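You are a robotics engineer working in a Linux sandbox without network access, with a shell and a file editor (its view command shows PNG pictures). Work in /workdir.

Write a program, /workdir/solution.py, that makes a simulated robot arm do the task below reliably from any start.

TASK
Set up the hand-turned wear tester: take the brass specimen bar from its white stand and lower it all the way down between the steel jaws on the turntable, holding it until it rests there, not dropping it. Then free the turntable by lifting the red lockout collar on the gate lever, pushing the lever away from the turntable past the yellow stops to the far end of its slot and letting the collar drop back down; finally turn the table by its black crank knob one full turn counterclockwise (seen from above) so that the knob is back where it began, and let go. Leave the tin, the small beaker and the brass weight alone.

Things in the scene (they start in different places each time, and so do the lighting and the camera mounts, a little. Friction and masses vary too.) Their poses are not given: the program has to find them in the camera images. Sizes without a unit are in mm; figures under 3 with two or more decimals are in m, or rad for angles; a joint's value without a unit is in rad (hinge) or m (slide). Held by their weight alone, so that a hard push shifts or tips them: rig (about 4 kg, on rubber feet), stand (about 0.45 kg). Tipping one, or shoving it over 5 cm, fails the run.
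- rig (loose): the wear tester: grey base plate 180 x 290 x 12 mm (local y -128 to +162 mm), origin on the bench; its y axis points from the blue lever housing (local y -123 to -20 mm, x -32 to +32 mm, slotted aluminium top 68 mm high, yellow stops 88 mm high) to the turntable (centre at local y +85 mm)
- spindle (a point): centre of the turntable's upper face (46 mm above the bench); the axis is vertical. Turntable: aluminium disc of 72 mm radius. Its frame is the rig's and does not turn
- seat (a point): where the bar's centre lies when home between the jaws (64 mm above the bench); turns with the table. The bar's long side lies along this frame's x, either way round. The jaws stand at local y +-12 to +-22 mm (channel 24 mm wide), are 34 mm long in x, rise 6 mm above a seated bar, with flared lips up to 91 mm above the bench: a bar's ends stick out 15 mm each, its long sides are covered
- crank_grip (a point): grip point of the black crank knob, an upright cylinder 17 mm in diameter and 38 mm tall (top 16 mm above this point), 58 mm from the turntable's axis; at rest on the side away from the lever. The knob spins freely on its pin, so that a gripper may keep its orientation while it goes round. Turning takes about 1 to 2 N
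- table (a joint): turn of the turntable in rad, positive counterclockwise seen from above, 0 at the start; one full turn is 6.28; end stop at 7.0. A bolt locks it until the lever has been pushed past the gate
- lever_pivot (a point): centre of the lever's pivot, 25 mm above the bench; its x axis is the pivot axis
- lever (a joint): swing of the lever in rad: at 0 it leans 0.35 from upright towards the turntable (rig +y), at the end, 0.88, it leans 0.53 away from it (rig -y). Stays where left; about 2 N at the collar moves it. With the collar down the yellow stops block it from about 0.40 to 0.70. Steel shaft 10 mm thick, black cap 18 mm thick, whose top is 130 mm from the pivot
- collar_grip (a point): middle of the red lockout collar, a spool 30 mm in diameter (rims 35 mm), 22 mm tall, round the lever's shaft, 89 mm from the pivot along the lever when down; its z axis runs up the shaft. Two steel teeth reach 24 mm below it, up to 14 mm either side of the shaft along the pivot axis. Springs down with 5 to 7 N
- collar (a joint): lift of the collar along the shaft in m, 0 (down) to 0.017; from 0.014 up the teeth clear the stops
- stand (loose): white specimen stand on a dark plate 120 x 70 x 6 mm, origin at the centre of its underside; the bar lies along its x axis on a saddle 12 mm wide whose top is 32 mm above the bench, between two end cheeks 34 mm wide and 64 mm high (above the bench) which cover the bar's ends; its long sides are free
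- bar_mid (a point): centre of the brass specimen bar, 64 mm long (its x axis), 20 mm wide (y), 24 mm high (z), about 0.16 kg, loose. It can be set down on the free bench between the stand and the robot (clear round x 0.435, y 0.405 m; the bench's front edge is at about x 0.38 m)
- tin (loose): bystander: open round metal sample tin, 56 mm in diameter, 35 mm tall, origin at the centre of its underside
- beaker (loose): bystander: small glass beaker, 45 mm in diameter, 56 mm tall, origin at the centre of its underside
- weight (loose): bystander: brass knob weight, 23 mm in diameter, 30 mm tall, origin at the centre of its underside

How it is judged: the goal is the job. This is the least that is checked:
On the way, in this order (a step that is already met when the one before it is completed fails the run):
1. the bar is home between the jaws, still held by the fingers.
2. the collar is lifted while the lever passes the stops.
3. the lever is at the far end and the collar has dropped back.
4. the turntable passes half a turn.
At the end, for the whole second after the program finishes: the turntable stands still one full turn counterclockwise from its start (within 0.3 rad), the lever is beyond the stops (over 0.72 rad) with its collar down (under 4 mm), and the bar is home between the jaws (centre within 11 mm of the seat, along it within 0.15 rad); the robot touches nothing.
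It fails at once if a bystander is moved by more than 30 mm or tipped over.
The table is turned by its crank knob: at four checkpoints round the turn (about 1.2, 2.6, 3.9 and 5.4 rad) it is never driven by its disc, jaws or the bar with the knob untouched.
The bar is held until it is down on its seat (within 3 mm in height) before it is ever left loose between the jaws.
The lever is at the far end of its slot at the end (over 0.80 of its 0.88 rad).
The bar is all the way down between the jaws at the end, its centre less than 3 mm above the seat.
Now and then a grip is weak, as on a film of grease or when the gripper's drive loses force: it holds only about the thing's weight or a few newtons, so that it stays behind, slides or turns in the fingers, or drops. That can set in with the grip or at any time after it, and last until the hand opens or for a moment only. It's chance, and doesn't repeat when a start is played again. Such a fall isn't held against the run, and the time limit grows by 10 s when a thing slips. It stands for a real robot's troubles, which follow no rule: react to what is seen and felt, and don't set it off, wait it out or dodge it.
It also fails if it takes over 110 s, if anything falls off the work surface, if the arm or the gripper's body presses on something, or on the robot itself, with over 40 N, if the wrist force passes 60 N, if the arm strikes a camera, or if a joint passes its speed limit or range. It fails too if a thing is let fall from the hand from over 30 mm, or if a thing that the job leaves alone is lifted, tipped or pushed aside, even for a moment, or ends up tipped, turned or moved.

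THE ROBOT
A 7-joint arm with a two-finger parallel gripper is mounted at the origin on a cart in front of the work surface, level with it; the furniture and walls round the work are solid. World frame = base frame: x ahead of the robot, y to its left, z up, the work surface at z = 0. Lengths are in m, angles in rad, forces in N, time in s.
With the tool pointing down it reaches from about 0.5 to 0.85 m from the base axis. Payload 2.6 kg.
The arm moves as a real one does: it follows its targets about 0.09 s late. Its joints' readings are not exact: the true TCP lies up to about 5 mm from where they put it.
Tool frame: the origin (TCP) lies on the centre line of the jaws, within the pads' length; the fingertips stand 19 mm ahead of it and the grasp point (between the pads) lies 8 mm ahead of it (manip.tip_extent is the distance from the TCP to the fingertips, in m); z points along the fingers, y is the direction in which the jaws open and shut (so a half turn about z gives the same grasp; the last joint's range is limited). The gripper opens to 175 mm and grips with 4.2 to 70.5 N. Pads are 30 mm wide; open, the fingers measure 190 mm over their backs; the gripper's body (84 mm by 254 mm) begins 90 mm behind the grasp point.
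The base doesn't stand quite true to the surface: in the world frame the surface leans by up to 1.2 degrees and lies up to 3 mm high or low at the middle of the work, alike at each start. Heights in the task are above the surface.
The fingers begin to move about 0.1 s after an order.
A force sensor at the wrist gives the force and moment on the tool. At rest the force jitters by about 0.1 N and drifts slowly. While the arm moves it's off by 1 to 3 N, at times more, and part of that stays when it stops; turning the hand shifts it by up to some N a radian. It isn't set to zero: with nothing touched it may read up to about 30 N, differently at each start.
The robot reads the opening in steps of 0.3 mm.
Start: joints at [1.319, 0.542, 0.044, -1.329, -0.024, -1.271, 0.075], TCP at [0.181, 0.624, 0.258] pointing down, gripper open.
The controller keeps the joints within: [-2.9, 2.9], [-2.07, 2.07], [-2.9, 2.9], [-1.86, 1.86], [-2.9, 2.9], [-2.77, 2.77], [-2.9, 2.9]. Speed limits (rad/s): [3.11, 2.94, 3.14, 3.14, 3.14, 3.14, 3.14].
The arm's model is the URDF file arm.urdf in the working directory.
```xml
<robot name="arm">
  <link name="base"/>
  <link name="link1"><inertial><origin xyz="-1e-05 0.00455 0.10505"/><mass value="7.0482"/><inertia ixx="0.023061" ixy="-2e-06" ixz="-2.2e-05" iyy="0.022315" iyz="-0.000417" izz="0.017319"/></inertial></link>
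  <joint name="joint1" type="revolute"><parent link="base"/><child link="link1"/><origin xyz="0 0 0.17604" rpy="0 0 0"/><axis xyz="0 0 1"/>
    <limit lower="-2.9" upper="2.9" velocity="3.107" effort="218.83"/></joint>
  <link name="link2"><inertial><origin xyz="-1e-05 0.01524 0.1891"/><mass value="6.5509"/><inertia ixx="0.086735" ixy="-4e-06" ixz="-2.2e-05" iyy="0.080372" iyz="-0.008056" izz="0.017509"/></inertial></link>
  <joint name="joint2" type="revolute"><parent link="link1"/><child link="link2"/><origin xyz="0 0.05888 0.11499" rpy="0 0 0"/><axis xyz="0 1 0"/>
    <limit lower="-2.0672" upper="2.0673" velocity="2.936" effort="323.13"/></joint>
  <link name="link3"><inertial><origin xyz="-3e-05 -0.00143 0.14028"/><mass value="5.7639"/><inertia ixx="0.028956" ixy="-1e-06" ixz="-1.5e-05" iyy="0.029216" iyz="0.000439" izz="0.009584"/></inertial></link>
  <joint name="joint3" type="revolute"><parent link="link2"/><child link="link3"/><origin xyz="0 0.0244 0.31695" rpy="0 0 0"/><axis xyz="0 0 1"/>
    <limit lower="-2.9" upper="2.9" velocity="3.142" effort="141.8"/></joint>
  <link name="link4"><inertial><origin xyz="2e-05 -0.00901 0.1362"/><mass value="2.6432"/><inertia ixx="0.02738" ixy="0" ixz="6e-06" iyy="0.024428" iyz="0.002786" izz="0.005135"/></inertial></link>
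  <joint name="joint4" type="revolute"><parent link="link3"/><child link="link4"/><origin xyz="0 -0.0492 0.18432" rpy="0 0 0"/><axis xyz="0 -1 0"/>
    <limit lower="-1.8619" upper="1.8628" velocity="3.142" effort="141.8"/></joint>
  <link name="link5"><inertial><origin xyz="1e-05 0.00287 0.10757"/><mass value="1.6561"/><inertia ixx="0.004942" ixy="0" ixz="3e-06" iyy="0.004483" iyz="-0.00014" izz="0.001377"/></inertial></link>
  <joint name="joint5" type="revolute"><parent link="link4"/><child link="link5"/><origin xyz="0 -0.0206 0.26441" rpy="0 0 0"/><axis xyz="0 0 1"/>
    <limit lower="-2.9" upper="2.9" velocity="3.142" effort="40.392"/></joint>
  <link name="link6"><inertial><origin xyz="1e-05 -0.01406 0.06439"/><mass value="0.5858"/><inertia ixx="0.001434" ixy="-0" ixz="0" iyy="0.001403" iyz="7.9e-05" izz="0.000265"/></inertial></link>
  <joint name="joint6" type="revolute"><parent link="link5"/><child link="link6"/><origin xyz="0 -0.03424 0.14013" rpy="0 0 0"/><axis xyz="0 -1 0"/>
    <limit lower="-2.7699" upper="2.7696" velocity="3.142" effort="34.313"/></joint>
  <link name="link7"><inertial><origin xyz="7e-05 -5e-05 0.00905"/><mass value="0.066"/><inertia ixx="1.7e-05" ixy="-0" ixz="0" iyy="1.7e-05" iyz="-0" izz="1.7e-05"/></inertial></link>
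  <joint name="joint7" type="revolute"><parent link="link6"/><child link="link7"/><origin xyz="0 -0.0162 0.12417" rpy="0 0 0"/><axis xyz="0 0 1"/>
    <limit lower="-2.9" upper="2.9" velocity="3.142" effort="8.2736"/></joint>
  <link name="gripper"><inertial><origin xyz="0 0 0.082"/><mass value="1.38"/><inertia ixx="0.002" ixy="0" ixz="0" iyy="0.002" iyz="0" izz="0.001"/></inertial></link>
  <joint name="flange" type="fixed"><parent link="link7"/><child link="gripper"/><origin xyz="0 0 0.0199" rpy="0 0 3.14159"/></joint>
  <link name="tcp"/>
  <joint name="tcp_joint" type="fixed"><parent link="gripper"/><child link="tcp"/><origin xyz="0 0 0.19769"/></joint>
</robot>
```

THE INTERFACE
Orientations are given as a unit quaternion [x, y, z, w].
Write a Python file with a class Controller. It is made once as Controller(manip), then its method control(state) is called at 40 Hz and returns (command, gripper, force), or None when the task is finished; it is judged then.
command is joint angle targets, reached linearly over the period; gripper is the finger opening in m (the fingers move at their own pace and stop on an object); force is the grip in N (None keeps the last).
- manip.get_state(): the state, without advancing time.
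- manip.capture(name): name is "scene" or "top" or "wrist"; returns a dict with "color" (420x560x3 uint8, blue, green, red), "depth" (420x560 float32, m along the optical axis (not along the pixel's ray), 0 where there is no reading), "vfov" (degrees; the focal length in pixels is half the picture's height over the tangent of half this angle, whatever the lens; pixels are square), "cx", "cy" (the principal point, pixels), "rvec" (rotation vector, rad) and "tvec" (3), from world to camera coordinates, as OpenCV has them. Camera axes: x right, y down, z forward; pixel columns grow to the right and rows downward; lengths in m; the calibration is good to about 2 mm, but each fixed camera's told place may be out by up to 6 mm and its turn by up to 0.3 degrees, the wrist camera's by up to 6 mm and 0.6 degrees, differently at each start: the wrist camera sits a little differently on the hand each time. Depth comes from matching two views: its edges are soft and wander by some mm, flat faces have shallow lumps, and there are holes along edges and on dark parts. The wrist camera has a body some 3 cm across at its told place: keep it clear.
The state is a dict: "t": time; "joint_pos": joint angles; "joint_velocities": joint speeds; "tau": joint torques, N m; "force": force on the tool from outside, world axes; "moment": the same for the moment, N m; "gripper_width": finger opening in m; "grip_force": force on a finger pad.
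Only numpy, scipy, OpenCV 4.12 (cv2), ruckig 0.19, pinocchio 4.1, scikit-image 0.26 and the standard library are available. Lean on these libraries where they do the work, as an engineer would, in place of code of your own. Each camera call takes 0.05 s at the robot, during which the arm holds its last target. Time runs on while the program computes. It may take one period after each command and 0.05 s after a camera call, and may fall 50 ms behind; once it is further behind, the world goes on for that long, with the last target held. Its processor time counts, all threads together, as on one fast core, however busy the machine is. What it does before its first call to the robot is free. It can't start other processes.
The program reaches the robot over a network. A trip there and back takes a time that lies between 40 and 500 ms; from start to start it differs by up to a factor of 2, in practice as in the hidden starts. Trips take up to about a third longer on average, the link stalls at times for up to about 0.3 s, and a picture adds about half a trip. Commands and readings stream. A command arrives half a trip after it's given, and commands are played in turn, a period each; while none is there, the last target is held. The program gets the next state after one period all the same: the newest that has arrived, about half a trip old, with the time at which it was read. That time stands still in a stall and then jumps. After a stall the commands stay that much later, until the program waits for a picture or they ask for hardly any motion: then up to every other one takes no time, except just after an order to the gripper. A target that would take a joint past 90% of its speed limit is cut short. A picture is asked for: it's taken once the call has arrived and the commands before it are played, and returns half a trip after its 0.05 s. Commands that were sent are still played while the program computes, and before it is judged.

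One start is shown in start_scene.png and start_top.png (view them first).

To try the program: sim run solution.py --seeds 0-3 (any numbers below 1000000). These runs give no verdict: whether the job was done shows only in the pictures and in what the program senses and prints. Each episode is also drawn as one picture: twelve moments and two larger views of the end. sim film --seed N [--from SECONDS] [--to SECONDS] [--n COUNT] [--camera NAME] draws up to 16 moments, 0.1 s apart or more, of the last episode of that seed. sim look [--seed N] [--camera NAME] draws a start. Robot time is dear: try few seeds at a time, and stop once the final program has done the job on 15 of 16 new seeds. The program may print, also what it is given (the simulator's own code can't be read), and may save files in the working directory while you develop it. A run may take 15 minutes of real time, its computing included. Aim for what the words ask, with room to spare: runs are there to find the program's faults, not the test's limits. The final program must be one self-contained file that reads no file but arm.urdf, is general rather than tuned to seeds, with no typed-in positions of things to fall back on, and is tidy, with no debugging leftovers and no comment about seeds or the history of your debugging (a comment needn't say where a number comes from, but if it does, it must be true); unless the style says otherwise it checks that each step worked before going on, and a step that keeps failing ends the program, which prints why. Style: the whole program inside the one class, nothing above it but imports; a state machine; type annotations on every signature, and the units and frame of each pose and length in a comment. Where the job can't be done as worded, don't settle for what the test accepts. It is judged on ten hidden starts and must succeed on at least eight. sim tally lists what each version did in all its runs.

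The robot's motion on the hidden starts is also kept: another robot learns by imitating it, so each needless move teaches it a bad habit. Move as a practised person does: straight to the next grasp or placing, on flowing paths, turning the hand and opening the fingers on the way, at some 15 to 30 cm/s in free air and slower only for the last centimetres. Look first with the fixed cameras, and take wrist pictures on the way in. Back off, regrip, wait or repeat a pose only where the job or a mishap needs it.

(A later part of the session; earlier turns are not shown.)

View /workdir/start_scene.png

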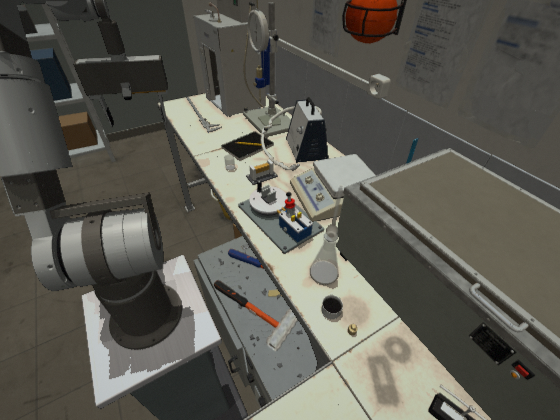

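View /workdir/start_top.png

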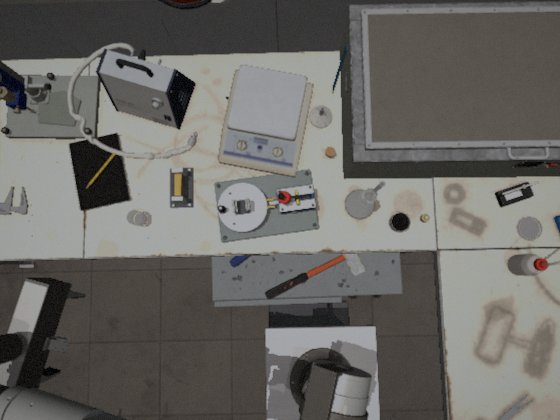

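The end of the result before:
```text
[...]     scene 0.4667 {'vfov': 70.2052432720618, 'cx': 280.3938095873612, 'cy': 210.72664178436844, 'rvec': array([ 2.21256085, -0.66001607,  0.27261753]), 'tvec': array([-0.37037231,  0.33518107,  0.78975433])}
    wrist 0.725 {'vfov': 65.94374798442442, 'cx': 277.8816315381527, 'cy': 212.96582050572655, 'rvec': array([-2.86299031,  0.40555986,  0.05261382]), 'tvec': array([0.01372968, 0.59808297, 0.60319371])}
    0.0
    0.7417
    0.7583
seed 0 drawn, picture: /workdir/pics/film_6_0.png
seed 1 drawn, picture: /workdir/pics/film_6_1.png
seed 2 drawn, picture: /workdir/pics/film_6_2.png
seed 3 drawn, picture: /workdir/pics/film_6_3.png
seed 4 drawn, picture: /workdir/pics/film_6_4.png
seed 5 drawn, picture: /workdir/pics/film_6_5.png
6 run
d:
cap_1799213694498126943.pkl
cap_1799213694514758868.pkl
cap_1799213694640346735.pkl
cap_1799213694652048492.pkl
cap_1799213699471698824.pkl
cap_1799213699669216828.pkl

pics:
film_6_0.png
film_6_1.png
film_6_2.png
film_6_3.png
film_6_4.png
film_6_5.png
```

```bash
cd /workdir; cat > v.py <<'E'
import numpy as np, pickle, glob, cv2
fs=sorted(glob.glob('d/cap_*.pkl'))
rows=[]
for f in fs:
    o=pickle.load(open(f,'rb'))
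    rows.append(cv2.resize(o['top']['color'][110:280,110:440],None,fx=2.5,fy=2.5,interpolation=cv2.INTER_CUBIC))
cv2.imwrite('a.png',np.vstack([np.hstack(rows[i:i+2]) for i in (0,2,4)]))
o=pickle.load(open(fs[0],'rb'))
r=[]
for c in ['top','scene','wrist']:
    d=o[c]['depth']; lo,hi=np.percentile(d[d>0],[2,70])
    im=cv2.applyColorMap((np.clip((d-lo)/(hi-lo),0,1)*255).astype('u1'),cv2.COLORMAP_TURBO); im[d==0]=0
    r.append(np.vstack([o[c]['color'],im]))
    R=cv2.Rodrigues(o[c]['rvec'])[0]; print(c,-R.T@o[c]['tvec'],R)
cv2.imwrite('b.png',np.hstack(r))
E
python v.py
```

View /workdir/a.png

View /workdir/b.png

View /workdir/pics/film_6_0.png

```text
top [0.31809772 0.10084972 1.41918819] [[-0.02926287 -0.99954179 -0.00773856]
 [-0.99115691  0.0300181  -0.12925511]
 [ 0.12942818  0.00388775 -0.99158118]]
scene [ 0.11203818 -0.54771316  0.77410405] [[ 0.85860993 -0.51260473 -0.00503882]
 [-0.35224507 -0.58281009 -0.73229489]
 [ 0.37244115  0.63053056 -0.68096901]]
wrist [0.1898885  0.70465111 0.43490407] [[ 9.60627153e-01 -2.77839495e-01 -8.29597625e-04]
 [-2.68853911e-01 -9.30304574e-01  2.49501449e-01]
 [-7.00931351e-02 -2.39454826e-01 -9.68374070e-01]]
```

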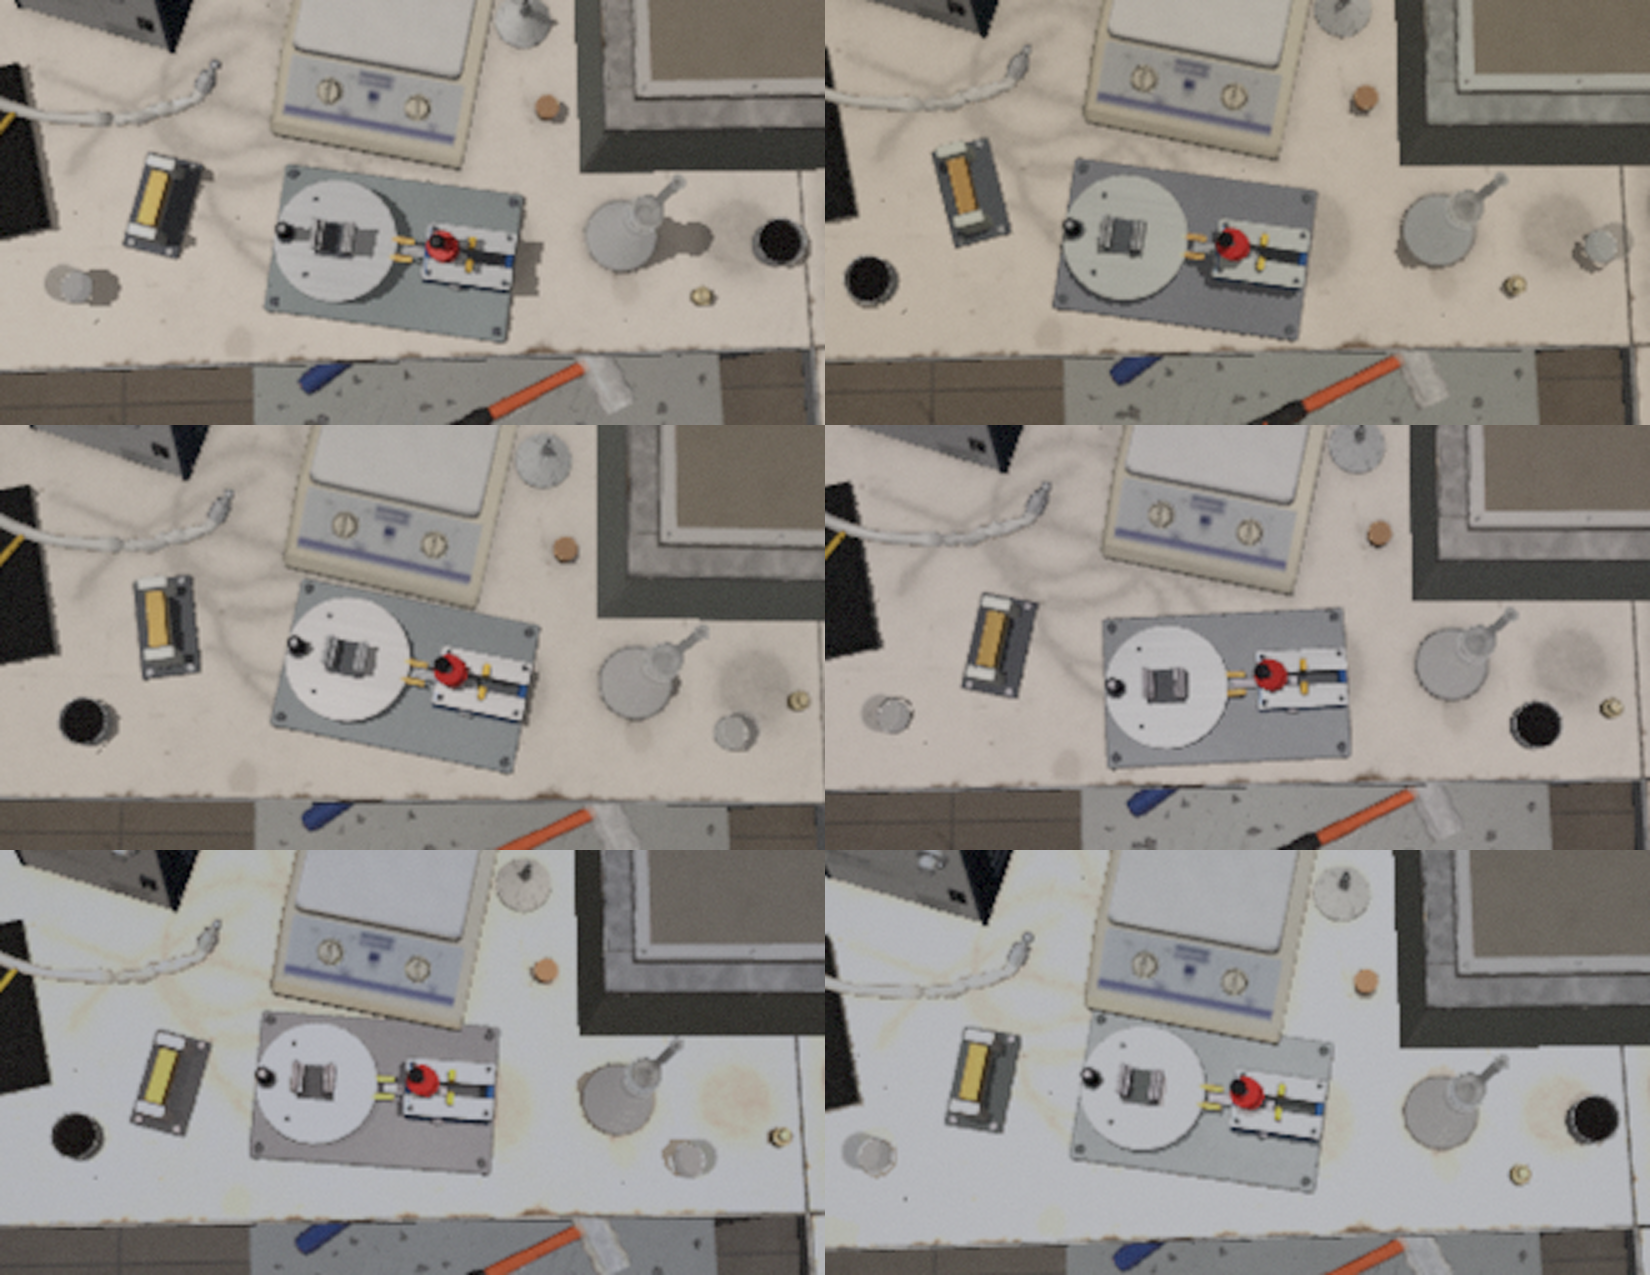

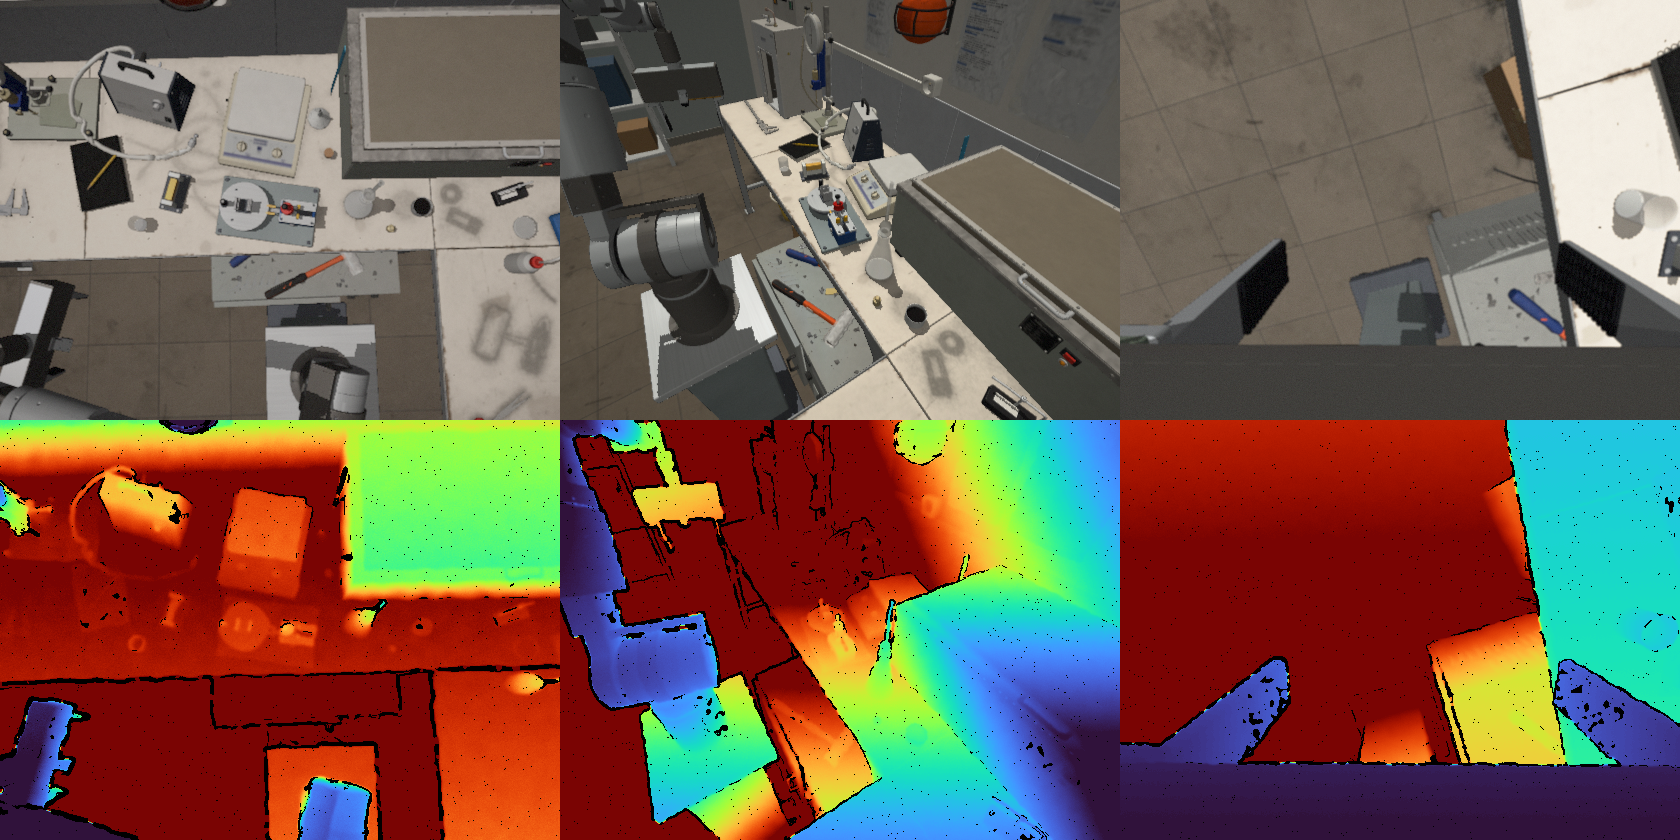

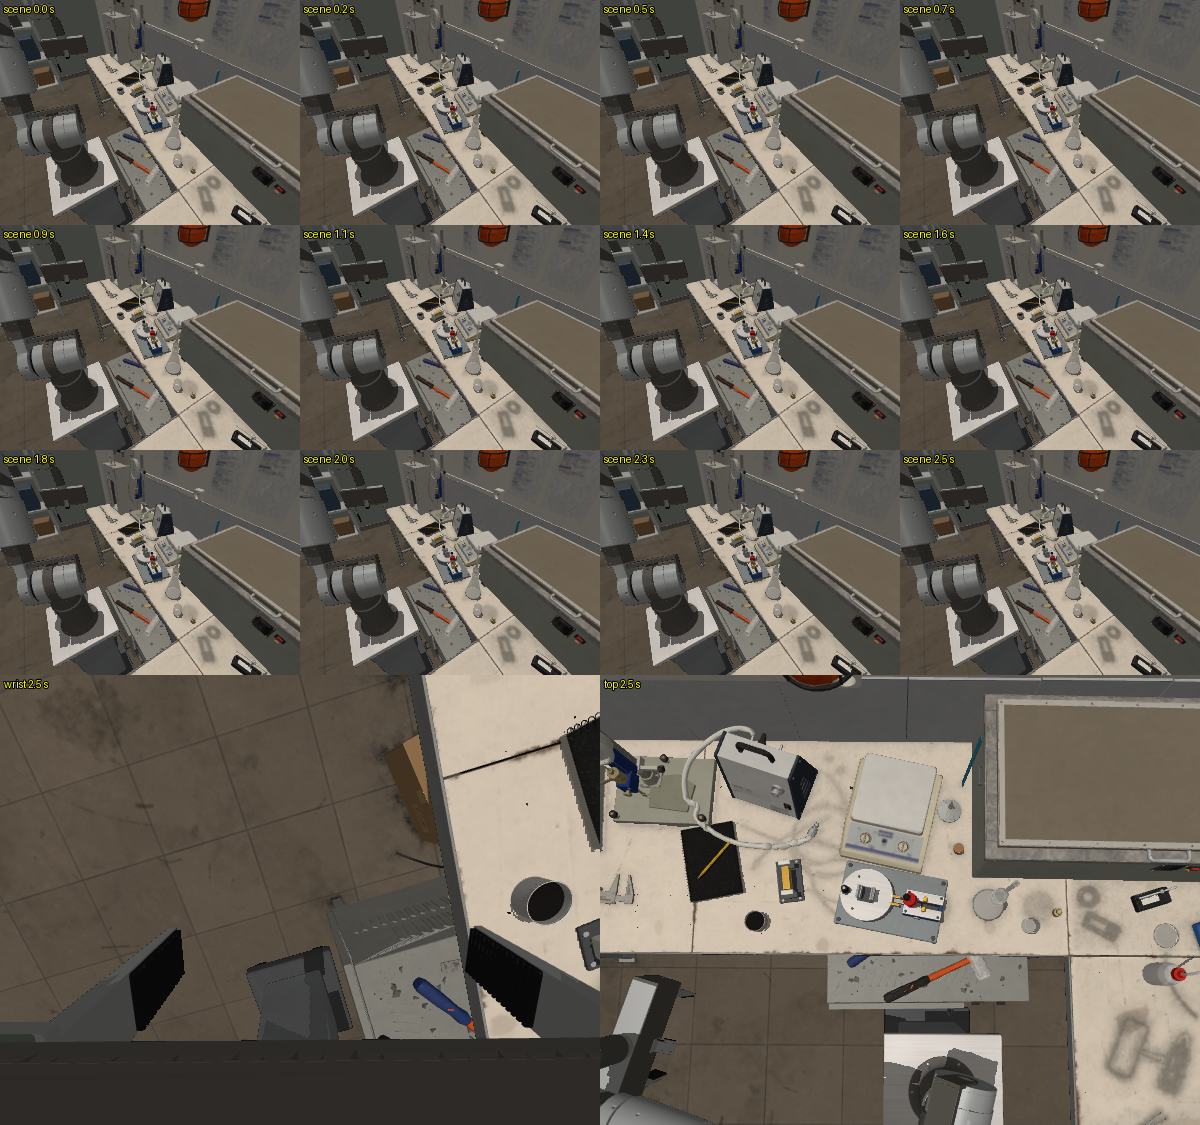

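```bash
cd /workdir; cat > u.py <<'E'
import numpy as np, pickle, glob, cv2, pinocchio as pin
M=pin.buildModelFromUrdf('arm.urdf'); D=M.createData(); F=M.getFrameId('tcp')
def fk(q):
    pin.framesForwardKinematics(M,D,np.array(q)); return D.oMf[F].homogeneous.copy()
def cam(c):
    R=cv2.Rodrigues(c['rvec'])[0]; T=np.eye(4); T[:3,:3]=R.T; T[:3,3]=-R.T@c['tvec']; return T
def foc(c): return 210/np.tan(np.radians(c['vfov'])/2)
def cloud(c,T=None):
    T=cam(c) if T is None else T
    v,u=np.mgrid[:420,:560]; f=foc(c); d=c['depth']
    P=np.dstack([(u-c['cx'])/f*d,(v-c['cy'])/f*d,d])
    return P@T[:3,:3].T+T[:3,3]
E
cat > v.py <<'E'
from u import *
np.set_printoptions(precision=4,suppress=True,linewidth=150)
fs=sorted(glob.glob('d/cap_*.pkl'))
o=pickle.load(open(fs[0],'rb'))
T=fk(o['st']['joint_pos']); print(T); print(np.linalg.inv(T)@cam(o['wrist']))
H=np.zeros((300,550))
for c in ['top','scene']:
    P=cloud(o[c])[o[c]['depth']>0]
    i=((0.9-P[:,0])/.002).astype(int); j=((0.8-P[:,1])/.002).astype(int); k=(i>=0)&(i<300)&(j>=0)&(j<550)
    np.maximum.at(H,(i[k],j[k]),P[k,2])
H=cv2.dilate(H,np.ones((2,2)))
im=cv2.applyColorMap((np.clip(H/.3,0,1)*255).astype('u1'),cv2.COLORMAP_TURBO); im=cv2.resize(im,None,fx=3,fy=3,interpolation=0)
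for x in np.arange(.3,.91,.1): cv2.line(im,(0,int((.9-x)*1500)),(1650,int((.9-x)*1500)),(255,255,255)); cv2.putText(im,'%.1f'%x,(0,int((.9-x)*1500)-3),0,.6,(255,255,255))
for y in np.arange(-.3,.81,.1): cv2.line(im,(int((.8-y)*1500),0),(int((.8-y)*1500),900),(255,255,255)); cv2.putText(im,'%.1f'%y,(int((.8-y)*1500),20),0,.6,(255,255,255))
cv2.imwrite('a.png',im)
for n,(x0,x1,y0,y1) in dict(flask=(.45,.53,-.12,0),rod=(.53,.59,-.15,-.05),lamp=(.63,.72,.35,.6),bal=(.62,.9,.05,.3),box=(.62,.8,-.3,-.05)).items():
    print(n,H[int((.9-x1)/.002):int((.9-x0)/.002),int((.8-y1)/.002):int((.8-y0)/.002)].max())
ims=[]
for f in fs:
    o=pickle.load(open(f,'rb')); ims.append(cv2.resize(o['wrist']['color'][220:380],None,fx=1.5,fy=1.5))
cv2.imwrite('b.png',np.vstack([np.hstack(ims[i:i+2]) for i in (0,2,4)]))
from scipy.optimize import minimize
for z in (.02,.07,.11,.2):
  for j3 in (-1,-.6,-.3,0,.3,.6,1):
    def c(q):
        T=fk(q); return [T[0,2],T[1,2],T[2,3]-z,q[2]-j3,T[1,3]]
    r=minimize(lambda q:fk(q)[0,3],[0,.6,j3,-1.7,0,-.8,0],constraints=dict(type='eq',fun=c),bounds=[(-2.9,2.9),(-2,2),(-2.9,2.9),(-1.83,0),(-2.9,2.9),(-2.7,2.7),(-2.9,2.9)])
    print(z,j3,round(r.fun,3),r.x)
E
python v.py
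```

View /workdir/a.png

View /workdir/b.png

```text
[[ 0.278   0.9606 -0.0004  0.1805]
 [ 0.9606 -0.278  -0.0006  0.6241]
 [-0.0007 -0.0002 -1.      0.2572]
 [ 0.      0.      0.      1.    ]]
[[ 0.0002 -0.9685 -0.2489  0.0799]
 [ 1.      0.0003 -0.0006 -0.0135]
 [ 0.0006 -0.2489  0.9685 -0.1777]
 [ 0.      0.      0.      1.    ]]
flask 0.334128216337324
rod 0.28455753454049515
lamp 0.037002688846290654
bal 0.6304214593750123
box 0.3095028906102939
0.02 -1 0.467 [ 0.659   1.0376 -1.     -1.83    1.0965 -0.952   0.    ]
0.02 -0.6 0.494 [ 0.4685  0.8063 -0.6    -1.83    0.6681 -0.7179 -0.    ]
0.02 -0.3 0.523 [ 0.2777  0.7114 -0.3    -1.83    0.3252 -0.6484 -0.    ]
0.02 0 0.554 [ 0.0667  0.6665 -0.     -1.83   -0.     -0.6451  0.    ]
0.02 0.3 0.585 [-0.1495  0.663   0.3    -1.83   -0.2893 -0.6914  0.    ]
0.02 0.6 0.611 [-0.3588  0.7001  0.6    -1.83   -0.5429 -0.7813 -0.    ]
0.02 1 0.639 [-0.6071  0.8265  1.     -1.83   -0.8417 -0.9791 -0.    ]
0.07 -1 0.461 [ 0.6811  0.917  -1.     -1.83    0.9497 -0.9638  0.    ]
0.07 -0.6 0.49 [ 0.4819  0.7018 -0.6    -1.83    0.5447 -0.7802  0.    ]
0.07 -0.3 0.517 [ 0.2835  0.6157 -0.3    -1.83    0.2577 -0.7339 -0.    ]
0.07 0 0.546 [ 0.0678  0.5755 -0.     -1.83   -0.     -0.7361  0.    ]
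0.07 0.3 0.574 [-0.1507  0.5723  0.3    -1.83   -0.2312 -0.7733  0.    ]
0.07 0.6 0.6 [-0.3614  0.6056  0.6    -1.83   -0.4448 -0.8435 -0.    ]
0.07 1 0.628 [-0.6128  0.7203  1.     -1.83   -0.7182 -1.0038  0.    ]
0.11 -1 0.453 [ 0.7055  0.8174 -1.     -1.83    0.8309 -0.9809  0.    ]
0.11 -0.6 0.482 [ 0.4959  0.6162 -0.6    -1.83    0.4552 -0.8363  0.    ]
0.11 -0.3 0.508 [ 0.29    0.5377 -0.3    -1.83    0.2115 -0.8051 -0.    ]
0.11 0 0.535 [ 0.0691  0.5013 -0.     -1.83    0.     -0.8103 -0.    ]
0.11 0.3 0.562 [-0.1528  0.4985  0.3    -1.83   -0.1907 -0.8411  0.    ]
0.11 0.6 0.587 [-0.3662  0.5285  0.6    -1.83   -0.3728 -0.8974 -0.    ]
0.11 1 0.616 [-0.6216  0.6332  1.     -1.83   -0.6201 -1.029  -0.    ]
0.2 -1 0.423 [ 0.7921  0.5749 -1.     -1.83    0.5562 -1.0483  0.    ]
0.2 -0.6 0.451 [ 0.5437  0.4123 -0.6    -1.83    0.2754 -0.983   0.    ]
0.2 -0.3 0.475 [ 0.3134  0.3537 -0.3    -1.83    0.1239 -0.9761 -0.    ]
0.2 0 0.499 [ 0.0741  0.3274  0.     -1.83    0.     -0.9842  0.    ]
0.2 0.3 0.525 [-0.1622  0.3253  0.3    -1.83   -0.1123 -1.0027  0.    ]
0.2 0.6 0.549 [-0.3879  0.347   0.6    -1.83   -0.2255 -1.0329  0.    ]
0.2 1 0.577 [-0.6598  0.4254  1.     -1.83   -0.3991 -1.1052 -0.    ]
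```

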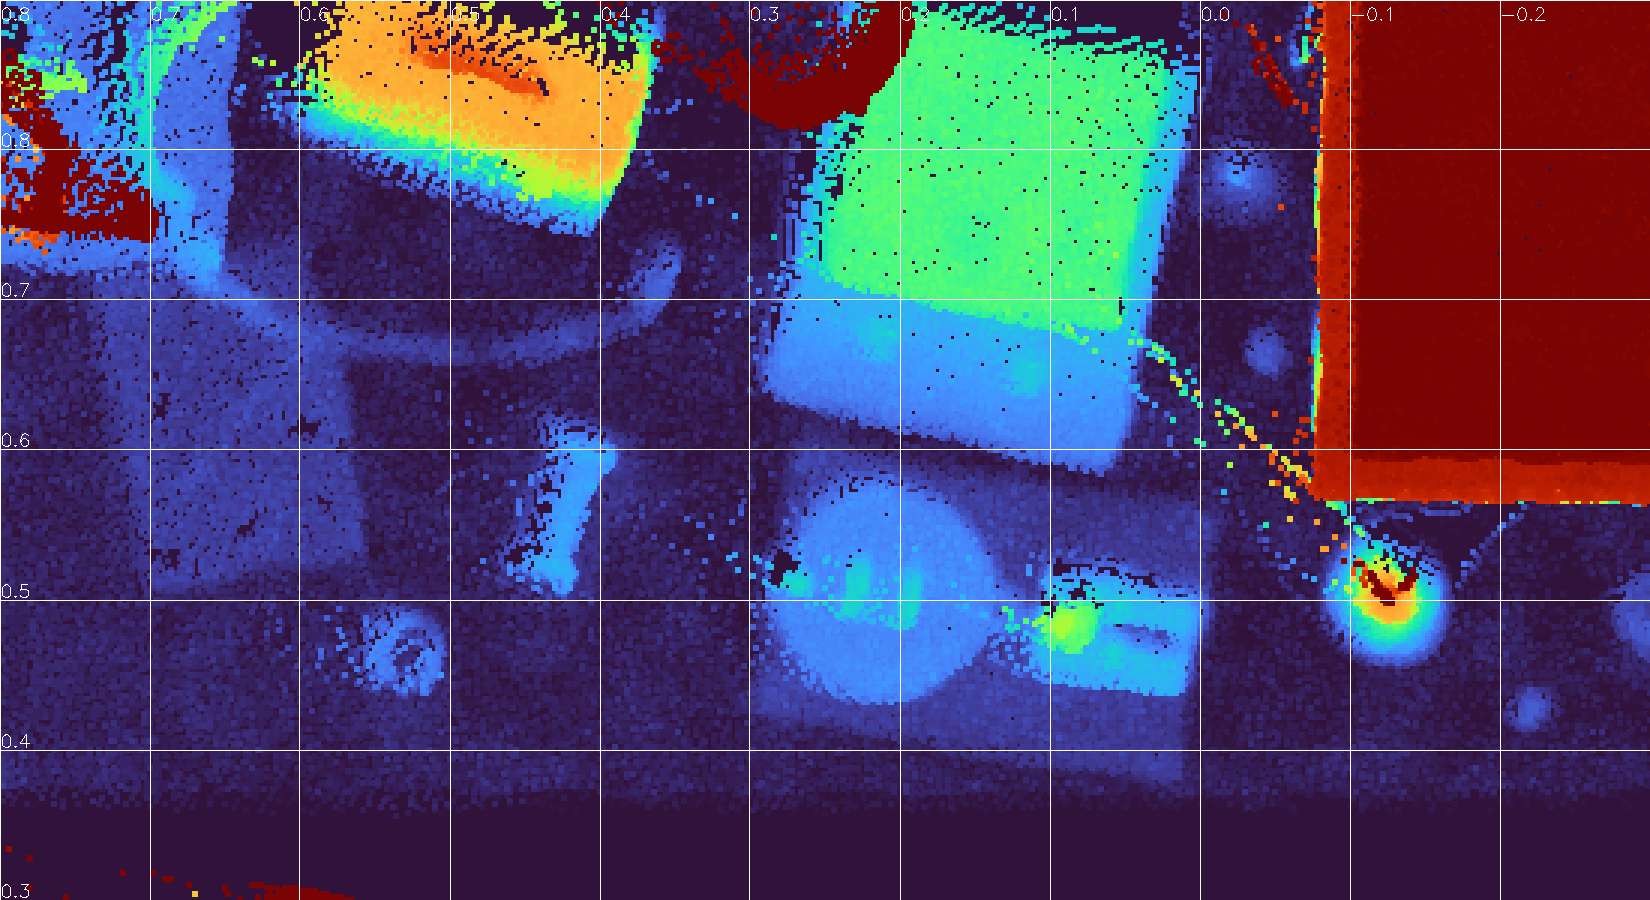

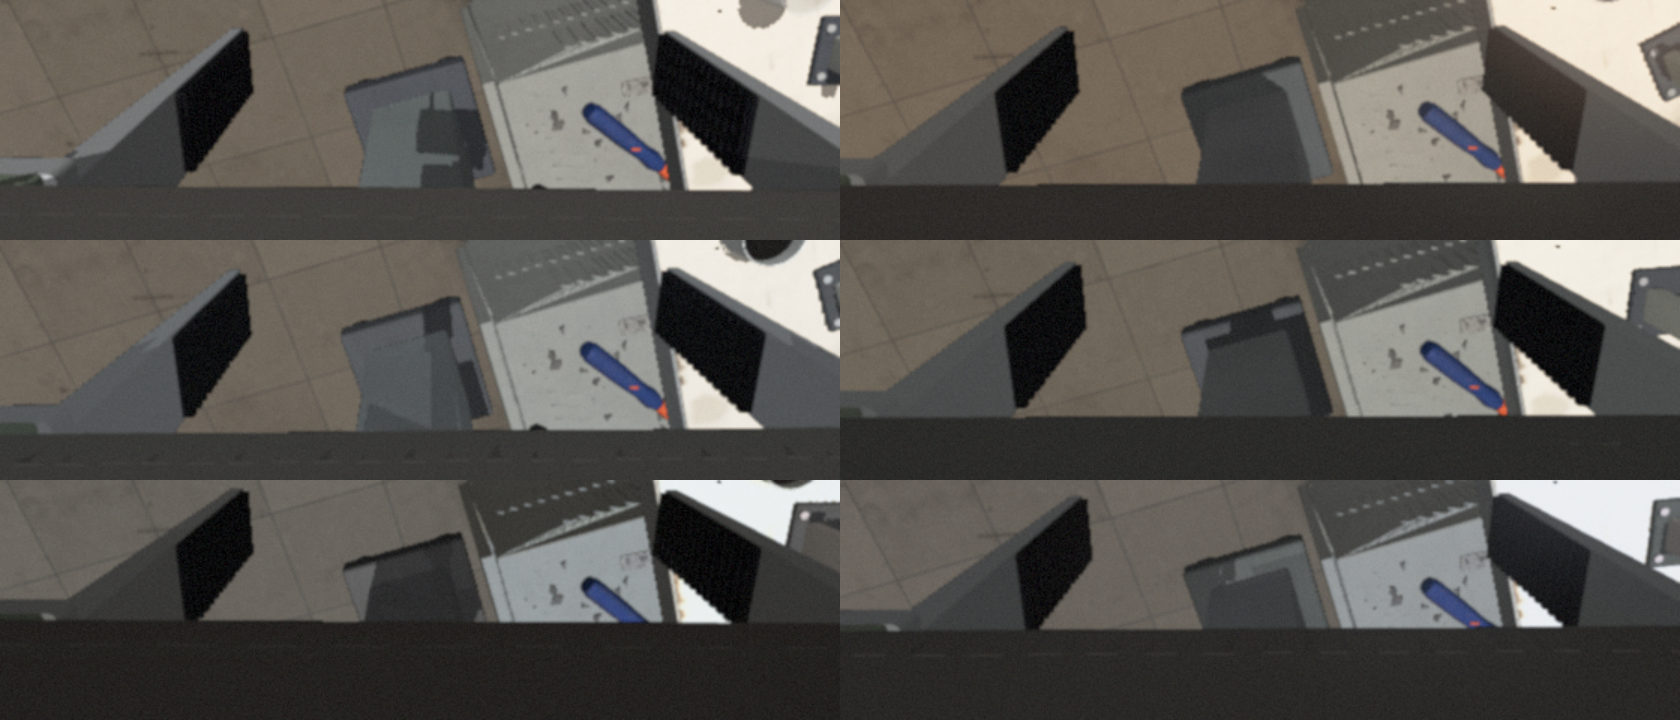

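```bash
cd /workdir; cat > ex.py <<'E'
import numpy as np, pickle, time, cv2, pinocchio as pin
from scipy.spatial.transform import Rotation as Ro
M=pin.buildModelFromUrdf('arm.urdf'); D=M.createData(); F=M.getFrameId('tcp')
def ik(p,q):
    R=(Ro.from_euler('z',p[3])*Ro.from_euler('y',p[4])*Ro.from_euler('x',np.pi)).as_matrix()
    q=q.copy(); q[2]=p[5]; k=[0,1,3,4,5,6]
    for i in range(6):
        J=pin.computeFrameJacobian(M,D,q,F,pin.LOCAL_WORLD_ALIGNED); pin.framesForwardKinematics(M,D,q); T=D.oMf[F]
        e=np.r_[p[:3]-T.translation,pin.log3(R@T.rotation.T)]
        q[k]+=np.linalg.solve(J[:,k],e)
    return q
class Controller:
    def __init__(s, manip): s.m=manip; s.g=s.run(); s.o={}; s.log=[]
    def control(s, st):
        s.st=st; r=next(s.g,None); s.log.append((st,r)); 
        if r is None: s.o['log']=s.log; pickle.dump(s.o,open('d/ex_%d.pkl'%int(abs(s.log[0][0]['force'][0])),'wb'))
        return r
    def go(s,p,T,w):
        p=np.array(p); n=int(T*40)
        for i in range(1,n+1):
            a=i/n; a=a**3*(10-15*a+6*a*a); s.q=ik(s.p+a*(p-s.p),s.q); yield s.q,w,20
        s.p=p; print(np.round(s.q,2))
    def cap(s,n,k=0):
        for i in range(k): yield s.q,s.log[-1][1][1],20
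        s.o[n]=s.m.capture('wrist'); s.o[n]['st']=s.m.get_state()
    def run(s):
        s.q=s.st['joint_pos']; s.p=np.array([.1805,.6241,.2572,1.289,0,.0446])
        for c in ['top','scene','wrist']: s.o[c]=s.m.capture(c)
        h=np.pi/2
        yield from s.go([.54,.42,.15,0,0,-1.1],2.5,.06); yield from s.cap('stand0a'); yield from s.cap('stand0',12)
        yield from s.go([.54,.42,.15,h,0,-1.1],1.5,.10); yield from s.cap('stand90',12)
        yield from s.go([.54,.42,.15,2*h,0,-1.1],1.5,.02); yield from s.cap('stand180',12)
        yield from s.go([.5,.21,.17,h,0,-1.1],2,.064); yield from s.cap('seat',12)
        yield from s.go([.5,.21,.17,0,0,-1.1],1.5,.064); yield from s.cap('seat0',12)
        yield from s.go([.5,.16,.19,h,.8,-1.1],2,.07); yield from s.cap('lever',12)
        s.o['scene2']=s.m.capture('scene')
        yield from s.go([.5,.09,.2,h,0,-1.1],2,.175); yield from s.cap('lever0',12)
        yield from s.go([.47,.17,.18,0,-.7,-1.1],2.5,.175); yield from s.cap('side',12)
E
python - <<'E'
import ex,numpy as np
class Mn:
    def capture(s,n): return {}
    def get_state(s): return {}
c=ex.Controller(Mn()); st=dict(joint_pos=np.array([1.319, 0.542, 0.044, -1.329, -0.024, -1.271, 0.075]),force=[99])
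Q=[]
while (r:=c.control(st)) is not None: Q.append(r[0])
Q=np.array(Q); print(Q.min(0),Q.max(0),abs(np.diff(Q,axis=0)).max(0)*40)
E
rm d/ex_99.pkl
```

```text
[ 1.12  1.12 -1.1  -1.12  0.96 -1.39  0.16]
[ 1.12  1.12 -1.1  -1.12  0.96 -1.39 -1.41]
[ 1.12  1.12 -1.1  -1.12  0.96 -1.39 -2.98]
[ 1.04  0.91 -1.1  -1.53  0.84 -1.23 -1.77]
[ 1.04  0.91 -1.1  -1.53  0.84 -1.23 -0.2 ]
[ 1.21  1.2  -1.1  -1.38  0.25 -1.34 -1.3 ]
[ 0.87  0.81 -1.1  -1.6   0.76 -1.22 -1.95]
[ 1.46  0.63 -1.1  -2.15  1.35 -0.17 -0.65]
[ 0.84718778  0.54178158 -1.1        -2.15476497 -0.0240698  -1.60107369
 -2.97713128] [ 1.46315731  1.19592053  0.04458873 -1.12099725  1.38337077 -0.16839369
  0.16446138] [0.72216669 0.54621892 0.85822111 0.60065481 0.80928736 1.16187883
 1.96204145]
```

```bash
cd /workdir; sed -i 's/2\*h,0,-1.1/2.9,0,-1.1/; s/\[.47,.17,.18,0,-.7,-1.1\]/[.5,.15,.18,0,.7,-1.1]/' ex.py; sim run ex.py --seeds 0-1; cat > v.py <<'E'
from u import *
np.set_printoptions(precision=4,suppress=True,linewidth=150)
for j,f in enumerate(sorted(glob.glob('d/ex_*.pkl'))):
    o=pickle.load(open(f,'rb')); ks=[k for k in o if k not in('log','top','scene','wrist','stand0a')]
    for k in o:
        if k!='log' and 'st' in o[k]: print(k,(np.linalg.inv(fk(o[k]['st']['joint_pos']))@cam(o[k]))[:3,3],o[k]['st']['force'],o[k]['st']['gripper_width'])
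    cv2.imwrite('ab'[j]+'.png',np.vstack([np.hstack([o[k]['color'] for k in ks[i:i+3]]) for i in (0,3,6)]))
E
python v.py
```

View /workdir/a.png

```text
seed 0: ran (23.44 s, 0.06 s of it while the program computed)
  peaks (forces smoothed over 0.04 s; joint_speed as a share of its limit): {'wrist_N': 0.83, 'joint_speed': 0.62}
  printed:
    [ 1.12  1.12 -1.1  -1.12  0.96 -1.39  0.16]
    [ 1.12  1.12 -1.1  -1.12  0.96 -1.39 -1.41]
    [ 1.12  1.12 -1.1  -1.12  0.96 -1.39 -2.74]
    [ 1.04  0.91 -1.1  -1.53  0.84 -1.23 -1.77]
    [ 1.04  0.91 -1.1  -1.53  0.84 -1.23 -0.2 ]
    [ 1.21  1.2  -1.1  -1.38  0.25 -1.34 -1.3 ]
    [ 0.87  0.81 -1.1  -1.6   0.76 -1.22 -1.95]
    [ 0.6   1.25 -1.1  -0.99  0.85 -2.06 -0.29]
seed 1: ran (23.72 s)
  peaks (forces smoothed over 0.04 s; joint_speed as a share of its limit): {'wrist_N': 0.68, 'joint_speed': 0.62}
  printed:
    [ 1.12  1.12 -1.1  -1.12  0.96 -1.39  0.16]
    [ 1.12  1.12 -1.1  -1.12  0.96 -1.39 -1.41]
    [ 1.12  1.12 -1.1  -1.12  0.96 -1.39 -2.74]
    [ 1.04  0.91 -1.1  -1.53  0.84 -1.23 -1.77]
    [ 1.04  0.91 -1.1  -1.53  0.84 -1.23 -0.2 ]
    [ 1.21  1.2  -1.1  -1.38  0.25 -1.34 -1.3 ]
    [ 0.87  0.81 -1.1  -1.6   0.76 -1.22 -1.95]
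    [ 0.6   1.25 -1.1  -0.99  0.85 -2.06 -0.29]
seed 0 drawn, picture: /workdir/pics/film_8_0.png
seed 1 drawn, picture: /workdir/pics/film_8_1.png
2 run
stand0a [ 0.0798 -0.0134 -0.1777] [ 0.8819 -7.9926 -3.8496] 0.060028000000000005
stand0 [ 0.0798 -0.0135 -0.1778] [ 0.5322 -8.1272 -3.658 ] 0.060028000000000005
stand90 [ 0.0799 -0.0135 -0.1777] [ 1.1475 -8.0449 -3.7245] 0.100163
stand180 [ 0.0799 -0.0135 -0.1777] [ 1.3483 -7.5031 -3.658 ] 0.019893
seat [ 0.0799 -0.0135 -0.1778] [ 1.7189 -7.9205 -3.7438] 0.06386700000000001
seat0 [ 0.0799 -0.0135 -0.1777] [ 0.8361 -7.9563 -3.6434] 0.06386700000000001
lever [ 0.0798 -0.0133 -0.1778] [ 1.2341 -7.7353 -3.6147] 0.070149
lever0 [ 0.0799 -0.0134 -0.1777] [ 1.5707 -8.0939 -3.7712] 0.174849
side [ 0.0798 -0.0137 -0.1777] [ 1.0252 -8.0433 -3.9187] 0.174849
stand0a [ 0.0797 -0.0135 -0.1777] [  4.8282   8.0614 -14.7315] 0.060028000000000005
stand0 [ 0.0798 -0.0135 -0.1778] [  4.8571   8.188  -14.7796] 0.060028000000000005
stand90 [ 0.0799 -0.0135 -0.1777] [  4.0788   9.0166 -14.6419] 0.100163
stand180 [ 0.0799 -0.0135 -0.1777] [  3.5337   8.2243 -14.336 ] 0.019893
seat [ 0.0799 -0.0135 -0.1778] [  4.2531   8.9094 -14.5477] 0.06386700000000001
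seat0 [ 0.0799 -0.0135 -0.1777] [  5.2745   7.9164 -14.4485] 0.06386700000000001
lever [ 0.0798 -0.0133 -0.1779] [  4.238    8.805  -15.0628] 0.070149
lever0 [ 0.0799 -0.0135 -0.1777] [  4.3624   8.8376 -14.3507] 0.174849
side [ 0.0798 -0.0137 -0.1777] [  4.8828   8.12   -14.7558] 0.174849
```

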